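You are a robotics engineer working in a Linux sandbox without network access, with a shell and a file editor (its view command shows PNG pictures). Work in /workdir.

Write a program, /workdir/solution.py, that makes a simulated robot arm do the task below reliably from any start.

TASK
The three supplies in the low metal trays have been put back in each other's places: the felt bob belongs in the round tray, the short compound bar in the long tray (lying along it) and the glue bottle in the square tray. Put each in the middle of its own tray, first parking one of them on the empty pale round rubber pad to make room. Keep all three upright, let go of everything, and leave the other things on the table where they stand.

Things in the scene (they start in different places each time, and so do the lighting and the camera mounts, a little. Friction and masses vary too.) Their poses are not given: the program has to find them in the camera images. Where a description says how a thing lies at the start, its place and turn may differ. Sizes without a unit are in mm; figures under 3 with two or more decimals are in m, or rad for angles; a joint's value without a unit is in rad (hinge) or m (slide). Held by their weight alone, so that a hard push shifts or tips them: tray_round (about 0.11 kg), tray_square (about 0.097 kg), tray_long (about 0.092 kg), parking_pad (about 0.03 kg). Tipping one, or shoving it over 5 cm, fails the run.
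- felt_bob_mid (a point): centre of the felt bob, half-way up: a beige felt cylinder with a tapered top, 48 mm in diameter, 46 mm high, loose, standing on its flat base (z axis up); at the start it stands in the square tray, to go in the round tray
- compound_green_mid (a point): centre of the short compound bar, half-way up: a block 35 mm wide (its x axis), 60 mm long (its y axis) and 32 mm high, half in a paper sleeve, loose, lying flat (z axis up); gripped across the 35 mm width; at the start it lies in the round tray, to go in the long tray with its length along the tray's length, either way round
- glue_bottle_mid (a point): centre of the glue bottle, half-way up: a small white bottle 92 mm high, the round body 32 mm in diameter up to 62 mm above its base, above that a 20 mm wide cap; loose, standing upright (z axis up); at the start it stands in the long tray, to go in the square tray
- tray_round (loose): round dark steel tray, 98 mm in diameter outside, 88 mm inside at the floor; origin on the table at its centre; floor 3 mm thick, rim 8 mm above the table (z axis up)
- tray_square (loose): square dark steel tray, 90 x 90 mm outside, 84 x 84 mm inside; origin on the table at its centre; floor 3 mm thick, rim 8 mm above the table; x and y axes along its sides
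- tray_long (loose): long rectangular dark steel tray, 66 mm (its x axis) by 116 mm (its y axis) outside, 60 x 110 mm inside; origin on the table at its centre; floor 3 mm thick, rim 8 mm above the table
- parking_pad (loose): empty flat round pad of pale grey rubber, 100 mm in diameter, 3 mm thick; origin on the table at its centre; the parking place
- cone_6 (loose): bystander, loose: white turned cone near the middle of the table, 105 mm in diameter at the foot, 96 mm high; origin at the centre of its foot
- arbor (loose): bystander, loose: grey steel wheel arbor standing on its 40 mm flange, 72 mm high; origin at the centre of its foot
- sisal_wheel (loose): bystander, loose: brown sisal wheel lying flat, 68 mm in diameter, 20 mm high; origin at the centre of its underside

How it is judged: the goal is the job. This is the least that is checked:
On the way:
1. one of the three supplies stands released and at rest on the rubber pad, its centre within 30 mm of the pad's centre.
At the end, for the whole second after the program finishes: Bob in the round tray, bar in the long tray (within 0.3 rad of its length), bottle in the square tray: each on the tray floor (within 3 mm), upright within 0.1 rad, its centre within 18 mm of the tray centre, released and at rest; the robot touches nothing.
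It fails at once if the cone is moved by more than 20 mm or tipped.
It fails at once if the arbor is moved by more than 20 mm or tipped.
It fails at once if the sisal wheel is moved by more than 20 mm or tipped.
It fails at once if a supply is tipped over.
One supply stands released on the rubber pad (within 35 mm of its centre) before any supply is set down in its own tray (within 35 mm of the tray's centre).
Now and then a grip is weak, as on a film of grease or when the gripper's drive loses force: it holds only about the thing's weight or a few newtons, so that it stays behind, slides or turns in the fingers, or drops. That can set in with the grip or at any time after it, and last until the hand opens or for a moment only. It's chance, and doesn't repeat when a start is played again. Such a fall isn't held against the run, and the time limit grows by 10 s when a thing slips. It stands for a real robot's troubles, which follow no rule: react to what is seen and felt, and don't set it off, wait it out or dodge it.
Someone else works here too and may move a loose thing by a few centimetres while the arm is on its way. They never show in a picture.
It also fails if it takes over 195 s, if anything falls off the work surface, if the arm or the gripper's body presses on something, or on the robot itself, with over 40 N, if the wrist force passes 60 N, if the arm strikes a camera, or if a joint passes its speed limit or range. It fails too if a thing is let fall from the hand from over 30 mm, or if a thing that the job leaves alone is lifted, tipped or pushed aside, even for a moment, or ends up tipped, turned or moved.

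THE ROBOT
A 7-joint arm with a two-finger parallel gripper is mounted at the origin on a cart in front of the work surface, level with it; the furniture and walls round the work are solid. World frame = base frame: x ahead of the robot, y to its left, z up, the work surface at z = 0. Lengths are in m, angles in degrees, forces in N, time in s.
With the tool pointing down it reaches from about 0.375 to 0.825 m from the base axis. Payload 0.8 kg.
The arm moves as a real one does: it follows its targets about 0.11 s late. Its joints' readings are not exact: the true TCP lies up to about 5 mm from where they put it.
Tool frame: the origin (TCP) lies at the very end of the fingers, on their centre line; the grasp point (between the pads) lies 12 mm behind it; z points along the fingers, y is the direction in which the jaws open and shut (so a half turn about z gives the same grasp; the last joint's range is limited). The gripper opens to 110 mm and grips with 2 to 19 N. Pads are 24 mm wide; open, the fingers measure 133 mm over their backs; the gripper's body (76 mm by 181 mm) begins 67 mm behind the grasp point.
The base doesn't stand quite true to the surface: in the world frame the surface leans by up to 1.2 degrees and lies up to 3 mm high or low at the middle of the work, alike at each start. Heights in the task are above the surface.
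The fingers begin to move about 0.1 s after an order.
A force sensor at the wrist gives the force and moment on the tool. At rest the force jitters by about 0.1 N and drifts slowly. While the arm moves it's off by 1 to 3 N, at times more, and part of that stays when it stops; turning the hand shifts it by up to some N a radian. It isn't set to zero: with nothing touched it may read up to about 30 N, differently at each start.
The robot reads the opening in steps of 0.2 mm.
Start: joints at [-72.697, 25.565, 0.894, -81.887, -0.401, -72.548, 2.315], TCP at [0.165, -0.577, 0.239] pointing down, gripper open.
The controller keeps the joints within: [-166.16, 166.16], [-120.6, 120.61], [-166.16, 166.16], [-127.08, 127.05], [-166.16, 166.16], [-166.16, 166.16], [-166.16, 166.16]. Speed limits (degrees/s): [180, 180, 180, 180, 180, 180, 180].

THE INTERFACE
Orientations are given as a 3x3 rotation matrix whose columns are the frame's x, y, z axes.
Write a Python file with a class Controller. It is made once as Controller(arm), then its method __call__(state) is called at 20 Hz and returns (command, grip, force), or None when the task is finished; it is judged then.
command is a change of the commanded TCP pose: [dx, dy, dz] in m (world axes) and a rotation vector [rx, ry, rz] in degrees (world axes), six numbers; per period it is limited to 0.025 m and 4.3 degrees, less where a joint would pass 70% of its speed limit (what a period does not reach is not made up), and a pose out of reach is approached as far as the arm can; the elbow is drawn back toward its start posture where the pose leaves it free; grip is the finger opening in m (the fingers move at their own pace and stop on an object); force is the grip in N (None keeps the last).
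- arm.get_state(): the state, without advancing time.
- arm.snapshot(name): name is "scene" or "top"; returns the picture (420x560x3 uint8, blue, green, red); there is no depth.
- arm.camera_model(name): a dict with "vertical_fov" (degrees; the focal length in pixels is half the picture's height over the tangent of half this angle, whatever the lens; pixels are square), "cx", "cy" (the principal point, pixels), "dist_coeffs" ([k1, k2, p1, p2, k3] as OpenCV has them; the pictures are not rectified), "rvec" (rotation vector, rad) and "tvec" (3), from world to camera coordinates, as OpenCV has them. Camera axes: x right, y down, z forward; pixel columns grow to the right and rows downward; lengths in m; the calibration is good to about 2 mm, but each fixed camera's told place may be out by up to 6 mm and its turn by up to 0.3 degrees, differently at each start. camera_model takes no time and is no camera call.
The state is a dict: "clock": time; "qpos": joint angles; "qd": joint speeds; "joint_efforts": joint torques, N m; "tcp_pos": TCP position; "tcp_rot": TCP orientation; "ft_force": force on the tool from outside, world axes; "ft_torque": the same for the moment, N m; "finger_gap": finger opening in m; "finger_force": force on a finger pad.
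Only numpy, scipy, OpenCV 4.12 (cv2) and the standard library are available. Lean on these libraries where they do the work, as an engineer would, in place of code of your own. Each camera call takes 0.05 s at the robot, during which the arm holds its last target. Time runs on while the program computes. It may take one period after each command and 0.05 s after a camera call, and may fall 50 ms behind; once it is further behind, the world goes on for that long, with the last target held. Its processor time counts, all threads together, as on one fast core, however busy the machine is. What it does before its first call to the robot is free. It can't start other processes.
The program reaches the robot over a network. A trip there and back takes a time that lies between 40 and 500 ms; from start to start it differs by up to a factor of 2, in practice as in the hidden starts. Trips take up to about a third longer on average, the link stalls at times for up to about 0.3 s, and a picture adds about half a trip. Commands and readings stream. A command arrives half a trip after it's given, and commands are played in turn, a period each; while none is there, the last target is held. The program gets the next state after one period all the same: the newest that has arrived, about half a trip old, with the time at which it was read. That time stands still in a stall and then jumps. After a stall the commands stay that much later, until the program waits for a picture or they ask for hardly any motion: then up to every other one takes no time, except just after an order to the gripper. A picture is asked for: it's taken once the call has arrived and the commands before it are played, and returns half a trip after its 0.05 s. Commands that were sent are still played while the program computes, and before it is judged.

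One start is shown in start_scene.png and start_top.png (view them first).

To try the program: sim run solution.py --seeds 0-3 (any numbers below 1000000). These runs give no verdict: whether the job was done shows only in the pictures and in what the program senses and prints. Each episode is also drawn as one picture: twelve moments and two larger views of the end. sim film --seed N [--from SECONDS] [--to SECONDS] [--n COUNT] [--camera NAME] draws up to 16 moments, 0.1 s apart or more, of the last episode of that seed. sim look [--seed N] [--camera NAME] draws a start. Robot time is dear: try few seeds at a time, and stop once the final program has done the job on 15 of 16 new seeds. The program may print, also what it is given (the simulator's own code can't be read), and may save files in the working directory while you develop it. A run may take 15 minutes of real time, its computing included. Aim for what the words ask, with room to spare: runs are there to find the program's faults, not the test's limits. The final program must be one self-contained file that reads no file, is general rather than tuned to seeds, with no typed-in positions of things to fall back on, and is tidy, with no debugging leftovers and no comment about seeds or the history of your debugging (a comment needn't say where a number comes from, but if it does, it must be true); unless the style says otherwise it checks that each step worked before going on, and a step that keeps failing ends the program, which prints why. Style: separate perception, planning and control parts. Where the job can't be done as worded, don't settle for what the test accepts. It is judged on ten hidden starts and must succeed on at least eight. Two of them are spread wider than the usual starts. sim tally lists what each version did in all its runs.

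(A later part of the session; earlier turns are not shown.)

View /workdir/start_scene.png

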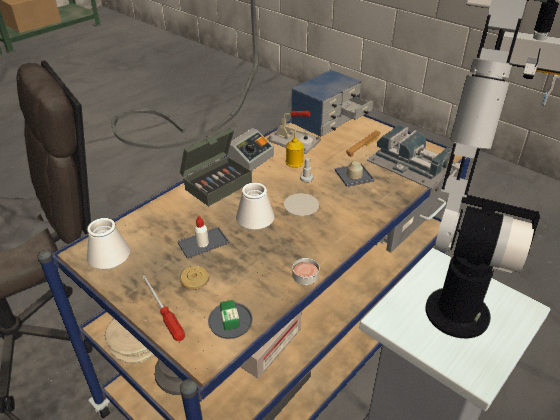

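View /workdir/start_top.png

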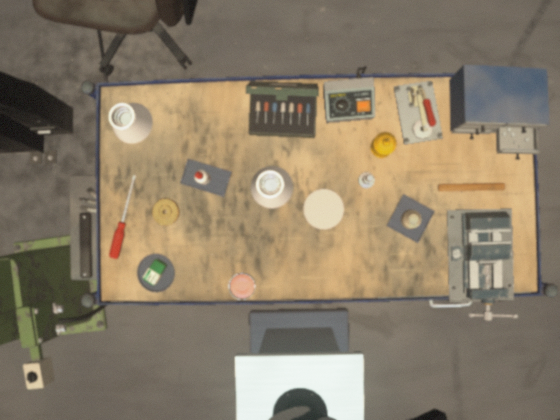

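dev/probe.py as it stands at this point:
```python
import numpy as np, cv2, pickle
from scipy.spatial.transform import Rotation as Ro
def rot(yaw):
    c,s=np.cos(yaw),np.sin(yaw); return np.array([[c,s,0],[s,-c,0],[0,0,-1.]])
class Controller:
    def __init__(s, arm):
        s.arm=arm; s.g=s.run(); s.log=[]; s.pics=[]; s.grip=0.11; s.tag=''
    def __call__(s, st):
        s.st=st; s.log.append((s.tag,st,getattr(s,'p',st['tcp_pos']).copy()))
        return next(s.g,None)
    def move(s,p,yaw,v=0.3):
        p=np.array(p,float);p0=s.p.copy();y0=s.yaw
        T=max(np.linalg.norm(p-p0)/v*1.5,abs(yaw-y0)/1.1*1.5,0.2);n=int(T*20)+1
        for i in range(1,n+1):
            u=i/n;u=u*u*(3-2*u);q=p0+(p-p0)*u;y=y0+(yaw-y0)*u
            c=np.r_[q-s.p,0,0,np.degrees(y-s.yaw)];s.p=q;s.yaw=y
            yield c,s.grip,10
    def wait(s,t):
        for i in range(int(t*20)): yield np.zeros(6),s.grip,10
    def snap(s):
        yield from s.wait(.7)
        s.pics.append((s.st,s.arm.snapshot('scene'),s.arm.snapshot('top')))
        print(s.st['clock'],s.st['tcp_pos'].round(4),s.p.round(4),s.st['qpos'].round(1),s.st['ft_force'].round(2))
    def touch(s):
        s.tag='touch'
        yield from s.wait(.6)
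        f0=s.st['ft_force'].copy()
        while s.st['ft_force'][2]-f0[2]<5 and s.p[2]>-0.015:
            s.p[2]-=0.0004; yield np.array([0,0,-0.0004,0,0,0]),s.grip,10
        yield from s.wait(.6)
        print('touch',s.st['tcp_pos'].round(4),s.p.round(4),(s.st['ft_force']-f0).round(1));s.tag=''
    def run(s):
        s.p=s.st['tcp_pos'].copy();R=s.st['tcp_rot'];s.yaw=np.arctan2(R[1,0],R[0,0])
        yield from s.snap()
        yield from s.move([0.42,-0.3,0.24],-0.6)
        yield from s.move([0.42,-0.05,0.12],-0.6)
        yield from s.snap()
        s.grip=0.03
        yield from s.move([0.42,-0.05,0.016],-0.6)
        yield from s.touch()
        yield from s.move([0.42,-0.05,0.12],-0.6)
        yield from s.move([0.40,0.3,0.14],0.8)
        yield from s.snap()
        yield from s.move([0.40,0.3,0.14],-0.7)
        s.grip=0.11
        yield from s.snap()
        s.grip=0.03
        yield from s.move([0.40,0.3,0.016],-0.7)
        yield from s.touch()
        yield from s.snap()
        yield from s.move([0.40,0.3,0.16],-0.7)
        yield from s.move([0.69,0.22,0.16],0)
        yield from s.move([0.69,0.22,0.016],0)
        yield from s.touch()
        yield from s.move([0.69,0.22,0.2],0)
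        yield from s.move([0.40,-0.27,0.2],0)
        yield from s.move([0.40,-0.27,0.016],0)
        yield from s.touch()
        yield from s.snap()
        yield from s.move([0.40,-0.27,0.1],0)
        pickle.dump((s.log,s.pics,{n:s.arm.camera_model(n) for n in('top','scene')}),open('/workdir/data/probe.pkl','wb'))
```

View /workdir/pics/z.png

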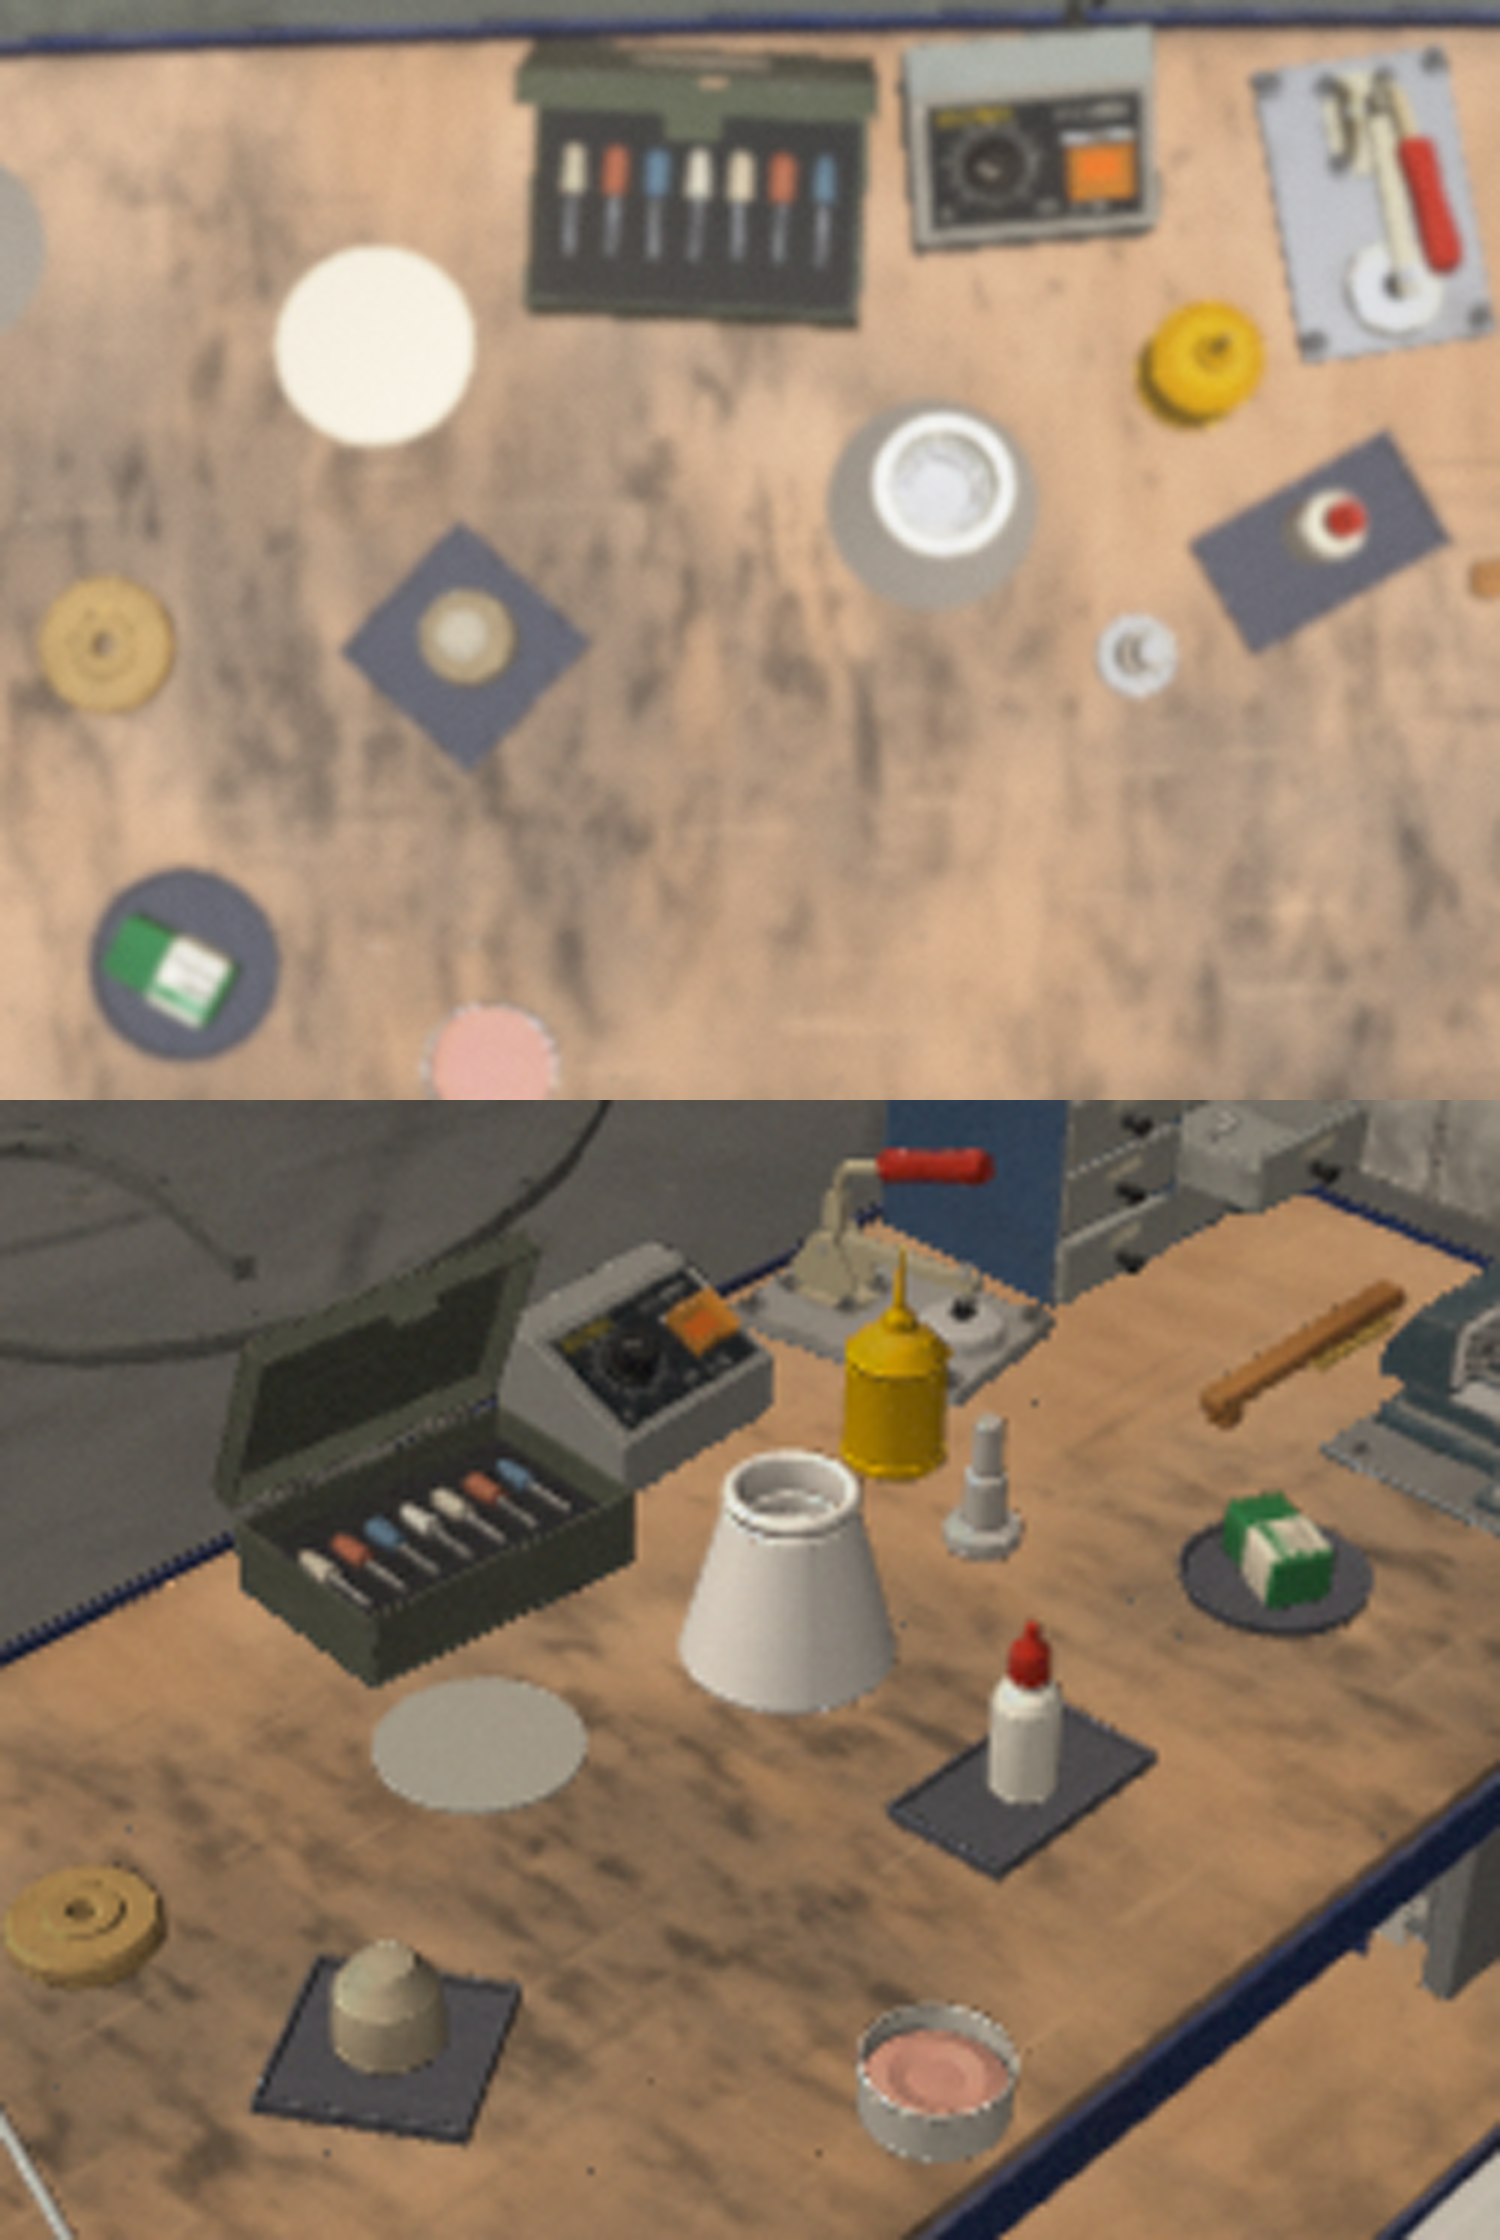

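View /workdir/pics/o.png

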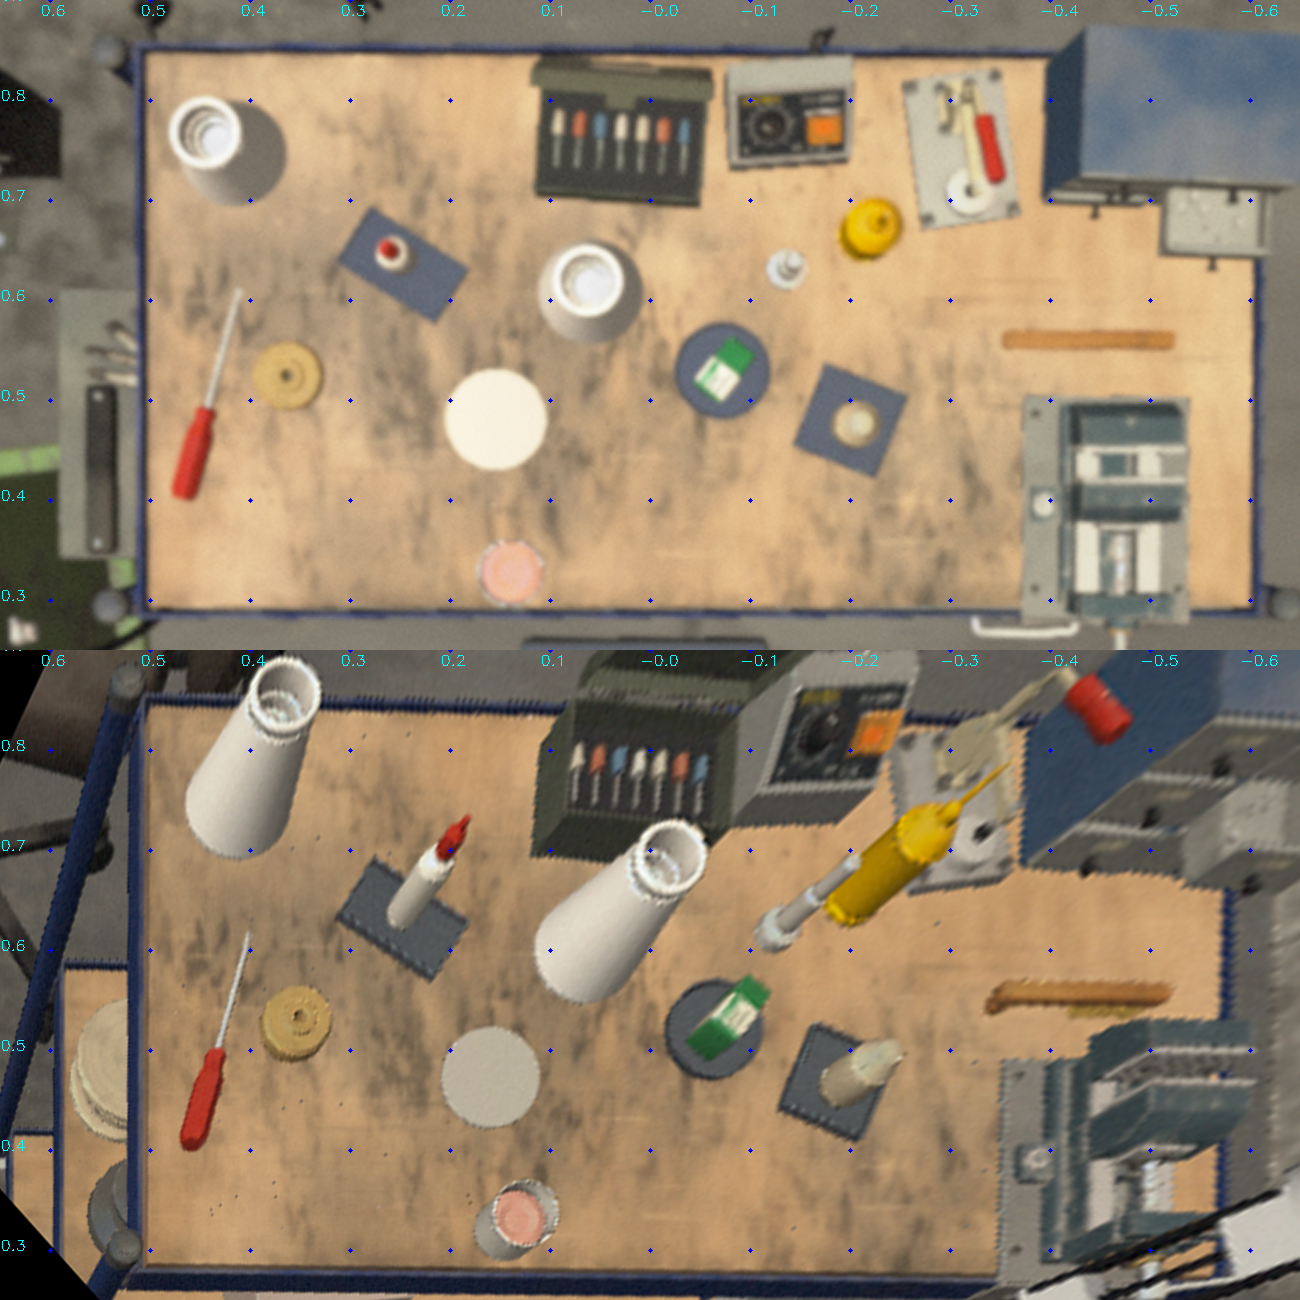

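```bash
cd /workdir; sed -i 's/0.69,0.22/0.75,0.24/g; s/0.40,-0.27/0.385,-0.26/g' dev/probe.py; sim run dev/probe.py --seeds 2; cat > dev/p1.py <<'E'
import pickle,cv2,numpy as np
log,pics,cam=pickle.load(open('data/probe.pkl','rb'))
cv2.imwrite('pics/p.png',np.vstack([np.hstack([cv2.resize(i,None,fx=1.5,fy=1.5,interpolation=cv2.INTER_CUBIC) for i in p[1:]]) for p in pics[1:4]]))
cv2.imwrite('pics/p2.png',np.vstack([np.hstack([cv2.resize(i,None,fx=1.5,fy=1.5,interpolation=cv2.INTER_CUBIC) for i in p[1:]]) for p in pics[4:]]))
import itertools
n=0
for tag,g in itertools.groupby(log,key=lambda l:l[0]):
    g=list(g)
    if tag=='touch':
        n+=1
        if n in(1,3):
          for t,s,p in g[::2]: print('%.2f cmd %.1f z %.2f'%(s['clock'],p[2]*1e3,s['tcp_pos'][2]*1e3),(s['ft_force']-g[0][1]['ft_force']).round(2))
          print()
E
python3 dev/p1.py
```

View /workdir/pics/p.png

View /workdir/pics/p2.png

```text
seed 2: ran (45.29 s)
  peaks (forces smoothed over 0.04 s; joint_speed as a share of its limit): {'wrist_N': 45.08, 'joint_speed': 0.32}; upsets: ['parking_pad was moved 19 mm at 9.2 s']
  printed:
    0.575 [ 0.1646 -0.5767  0.238 ] [ 0.1646 -0.5766  0.2378] [-72.7  25.6   0.9 -81.9  -0.4 -72.5   2.3] [ -0.34  -3.36 -13.6 ]
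    5.4667 [ 0.4182 -0.0506  0.1199] [ 0.42 -0.05  0.12] [ -11.6   12.5    8.7 -119.3   -2.5  -48.4   33. ] [ -0.36  -2.48 -13.74]
    touch [ 0.4201 -0.0504 -0.0036] [ 0.42   -0.05   -0.0076] [-9.7  2.3 31. ]
    14.3583 [0.3998 0.2996 0.1408] [0.4  0.3  0.14] [  29.7   18.5   11.7 -107.4   -4.6  -54.6   -2.3] [ -1.97  -1.1  -13.79]
    18.025 [0.4004 0.2995 0.1407] [0.4  0.3  0.14] [  46.2   21.6   -8.7 -103.8    3.9  -54.9   76. ] [ -0.33  -2.9  -13.61]
    touch [0.4001 0.2997 0.0015] [ 0.4     0.3    -0.0024] [-8.8 -4.5 26.1]
    23.8833 [0.4001 0.2997 0.0015] [ 0.4     0.3    -0.0024] [  42.3   33.3   -4.  -110.1    3.6  -36.8   76.1] [-11.93  -8.69  19.62]
    touch [0.7501 0.2396 0.004 ] [ 0.75    0.24   -0.0016] [-8.6 -2.2 13.8]
    touch [ 0.385  -0.2604 -0.0078] [ 0.385  -0.26   -0.0128] [-8.1  7.6 35. ]
    42.1833 [ 0.385  -0.2605 -0.0078] [ 0.385  -0.26   -0.0128] [ -27.2   32.    -5.5 -115.3    5.4  -33.   -36.4] [-9.82  7.51 26.26]
seed 2 drawn, picture: /workdir/pics/film_19_2.png
1 run
6.97 cmd 16.0 z 82.88 [0. 0. 0.]
7.08 cmd 16.0 z 55.08 [ 1.43  1.4  -0.15]
7.16 cmd 16.0 z 34.89 [2.26 0.75 1.01]
7.25 cmd 16.0 z 21.25 [0.44 0.61 0.03]
7.37 cmd 16.0 z 17.72 [0.59 1.31 0.43]
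7.45 cmd 16.0 z 17.63 [0.87 1.04 0.39]
7.58 cmd 15.6 z 17.54 [0.94 1.03 0.53]
7.66 cmd 14.8 z 17.58 [1.05 1.06 0.47]
7.76 cmd 14.0 z 17.41 [0.48 1.   0.12]
7.88 cmd 13.2 z 16.88 [0.6  0.75 0.39]
7.96 cmd 12.4 z 16.22 [0.72 0.89 0.61]
8.07 cmd 11.6 z 15.03 [0.66 1.3  1.01]
8.18 cmd 10.8 z 14.05 [0.81 0.83 0.55]
8.27 cmd 10.0 z 13.19 [0.57 1.22 0.29]
8.38 cmd 9.2 z 12.22 [0.63 1.12 0.28]
8.47 cmd 8.4 z 11.43 [1.46 0.63 0.58]
8.57 cmd 7.6 z 10.95 [ 0.99  0.74 -0.12]
8.66 cmd 6.8 z 10.48 [1.05 0.95 0.25]
8.77 cmd 6.0 z 9.72 [0.76 0.84 0.06]
8.87 cmd 5.2 z 8.97 [0.93 0.96 0.7 ]
8.97 cmd 4.4 z 8.21 [0.88 0.98 0.11]
9.07 cmd 3.6 z 7.36 [0.65 0.95 0.48]
9.17 cmd 2.8 z 6.63 [0.89 0.59 0.2 ]
9.27 cmd 2.0 z 5.84 [0.92 0.84 0.19]
9.38 cmd 1.2 z 4.97 [0.85 0.97 0.61]
9.47 cmd 0.4 z 4.24 [0.92 1.04 0.48]
9.57 cmd -0.4 z 3.44 [1.03 0.85 0.53]
9.66 cmd -1.2 z 2.72 [1.14 0.83 0.77]
9.77 cmd -2.0 z 1.85 [0.91 0.97 0.43]
9.88 cmd -2.8 z 0.98 [0.63 1.11 0.27]
9.97 cmd -3.6 z 0.18 [0.95 0.63 0.6 ]
10.07 cmd -4.4 z -0.55 [0.66 0.81 0.78]
10.18 cmd -5.2 z -1.42 [0.87 1.09 0.35]
10.28 cmd -6.0 z -2.22 [0.91 0.82 0.12]
10.37 cmd -6.8 z -2.95 [0.78 0.83 0.38]
10.46 cmd -7.6 z -3.48 [-1.27  1.55  8.52]
10.57 cmd -7.6 z -3.53 [-3.26  2.26 15.09]
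10.67 cmd -7.6 z -3.57 [-5.27  2.92 21.52]
10.77 cmd -7.6 z -3.61 [-7.5   3.38 28.76]
10.88 cmd -7.6 z -3.63 [-8.69  3.67 31.54]
10.97 cmd -7.6 z -3.63 [-8.62  3.8  31.22]
11.07 cmd -7.6 z -3.63 [-8.65  3.59 31.23]

28.24 cmd 16.0 z 80.43 [0. 0. 0.]
28.33 cmd 16.0 z 55.48 [-2.35 -1.33  0.44]
28.36 cmd 16.0 z 49.32 [-2.27 -0.53  1.09]
28.54 cmd 16.0 z 20.05 [-2.02  1.09 -0.38]
28.62 cmd 16.0 z 17.90 [-2.19  0.14 -0.62]
28.74 cmd 16.0 z 17.92 [-2.13  0.27  0.2 ]
28.82 cmd 15.6 z 17.92 [-2.14  0.11  0.23]
28.93 cmd 14.8 z 17.55 [-2.45  0.35 -0.2 ]
29.03 cmd 14.0 z 17.48 [-2.52  0.18 -0.24]
29.13 cmd 13.2 z 17.50 [-2.41  0.15  0.05]
29.24 cmd 12.4 z 17.03 [-2.61 -0.24  0.61]
29.34 cmd 11.6 z 16.06 [-2.36  0.25 -0.02]
29.43 cmd 10.8 z 15.29 [-2.3   0.09 -0.08]
29.54 cmd 10.0 z 14.32 [-2.19  0.61  0.31]
29.64 cmd 9.2 z 13.28 [-2.49 -0.09  0.06]
29.73 cmd 8.4 z 12.55 [-2.71  0.4   0.09]
29.82 cmd 7.6 z 11.92 [-2.78  0.23 -0.22]
29.94 cmd 6.8 z 10.95 [-3.04 -0.27 -0.31]
30.03 cmd 6.0 z 10.24 [-2.81 -0.2  -0.08]
30.12 cmd 5.2 z 9.51 [-2.6  -0.09 -0.12]
30.24 cmd 4.4 z 8.58 [-2.49  0.36  0.01]
30.34 cmd 3.6 z 7.78 [-2.59  0.13  0.23]
30.43 cmd 2.8 z 7.11 [-2.55  0.28  0.08]
30.53 cmd 2.0 z 6.25 [-2.75  0.44 -0.33]
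30.64 cmd 1.2 z 5.38 [-2.78 -0.05  0.02]
30.74 cmd 0.4 z 4.58 [-2.52  0.21 -0.08]
30.84 cmd -0.4 z 4.10 [-3.36  0.09  2.51]
30.94 cmd -1.2 z 4.06 [-4.98 -0.5   4.87]
31.02 cmd -1.6 z 4.04 [-6.44 -1.01  6.96]
31.13 cmd -1.6 z 4.02 [-7.6  -1.22  9.19]
31.24 cmd -1.6 z 3.99 [-8.93 -1.62 11.59]
31.33 cmd -1.6 z 3.97 [-9.9  -1.89 13.23]
31.44 cmd -1.6 z 3.97 [-10.58  -1.91  14.05]
31.54 cmd -1.6 z 3.96 [-10.7   -2.01  13.92]
```

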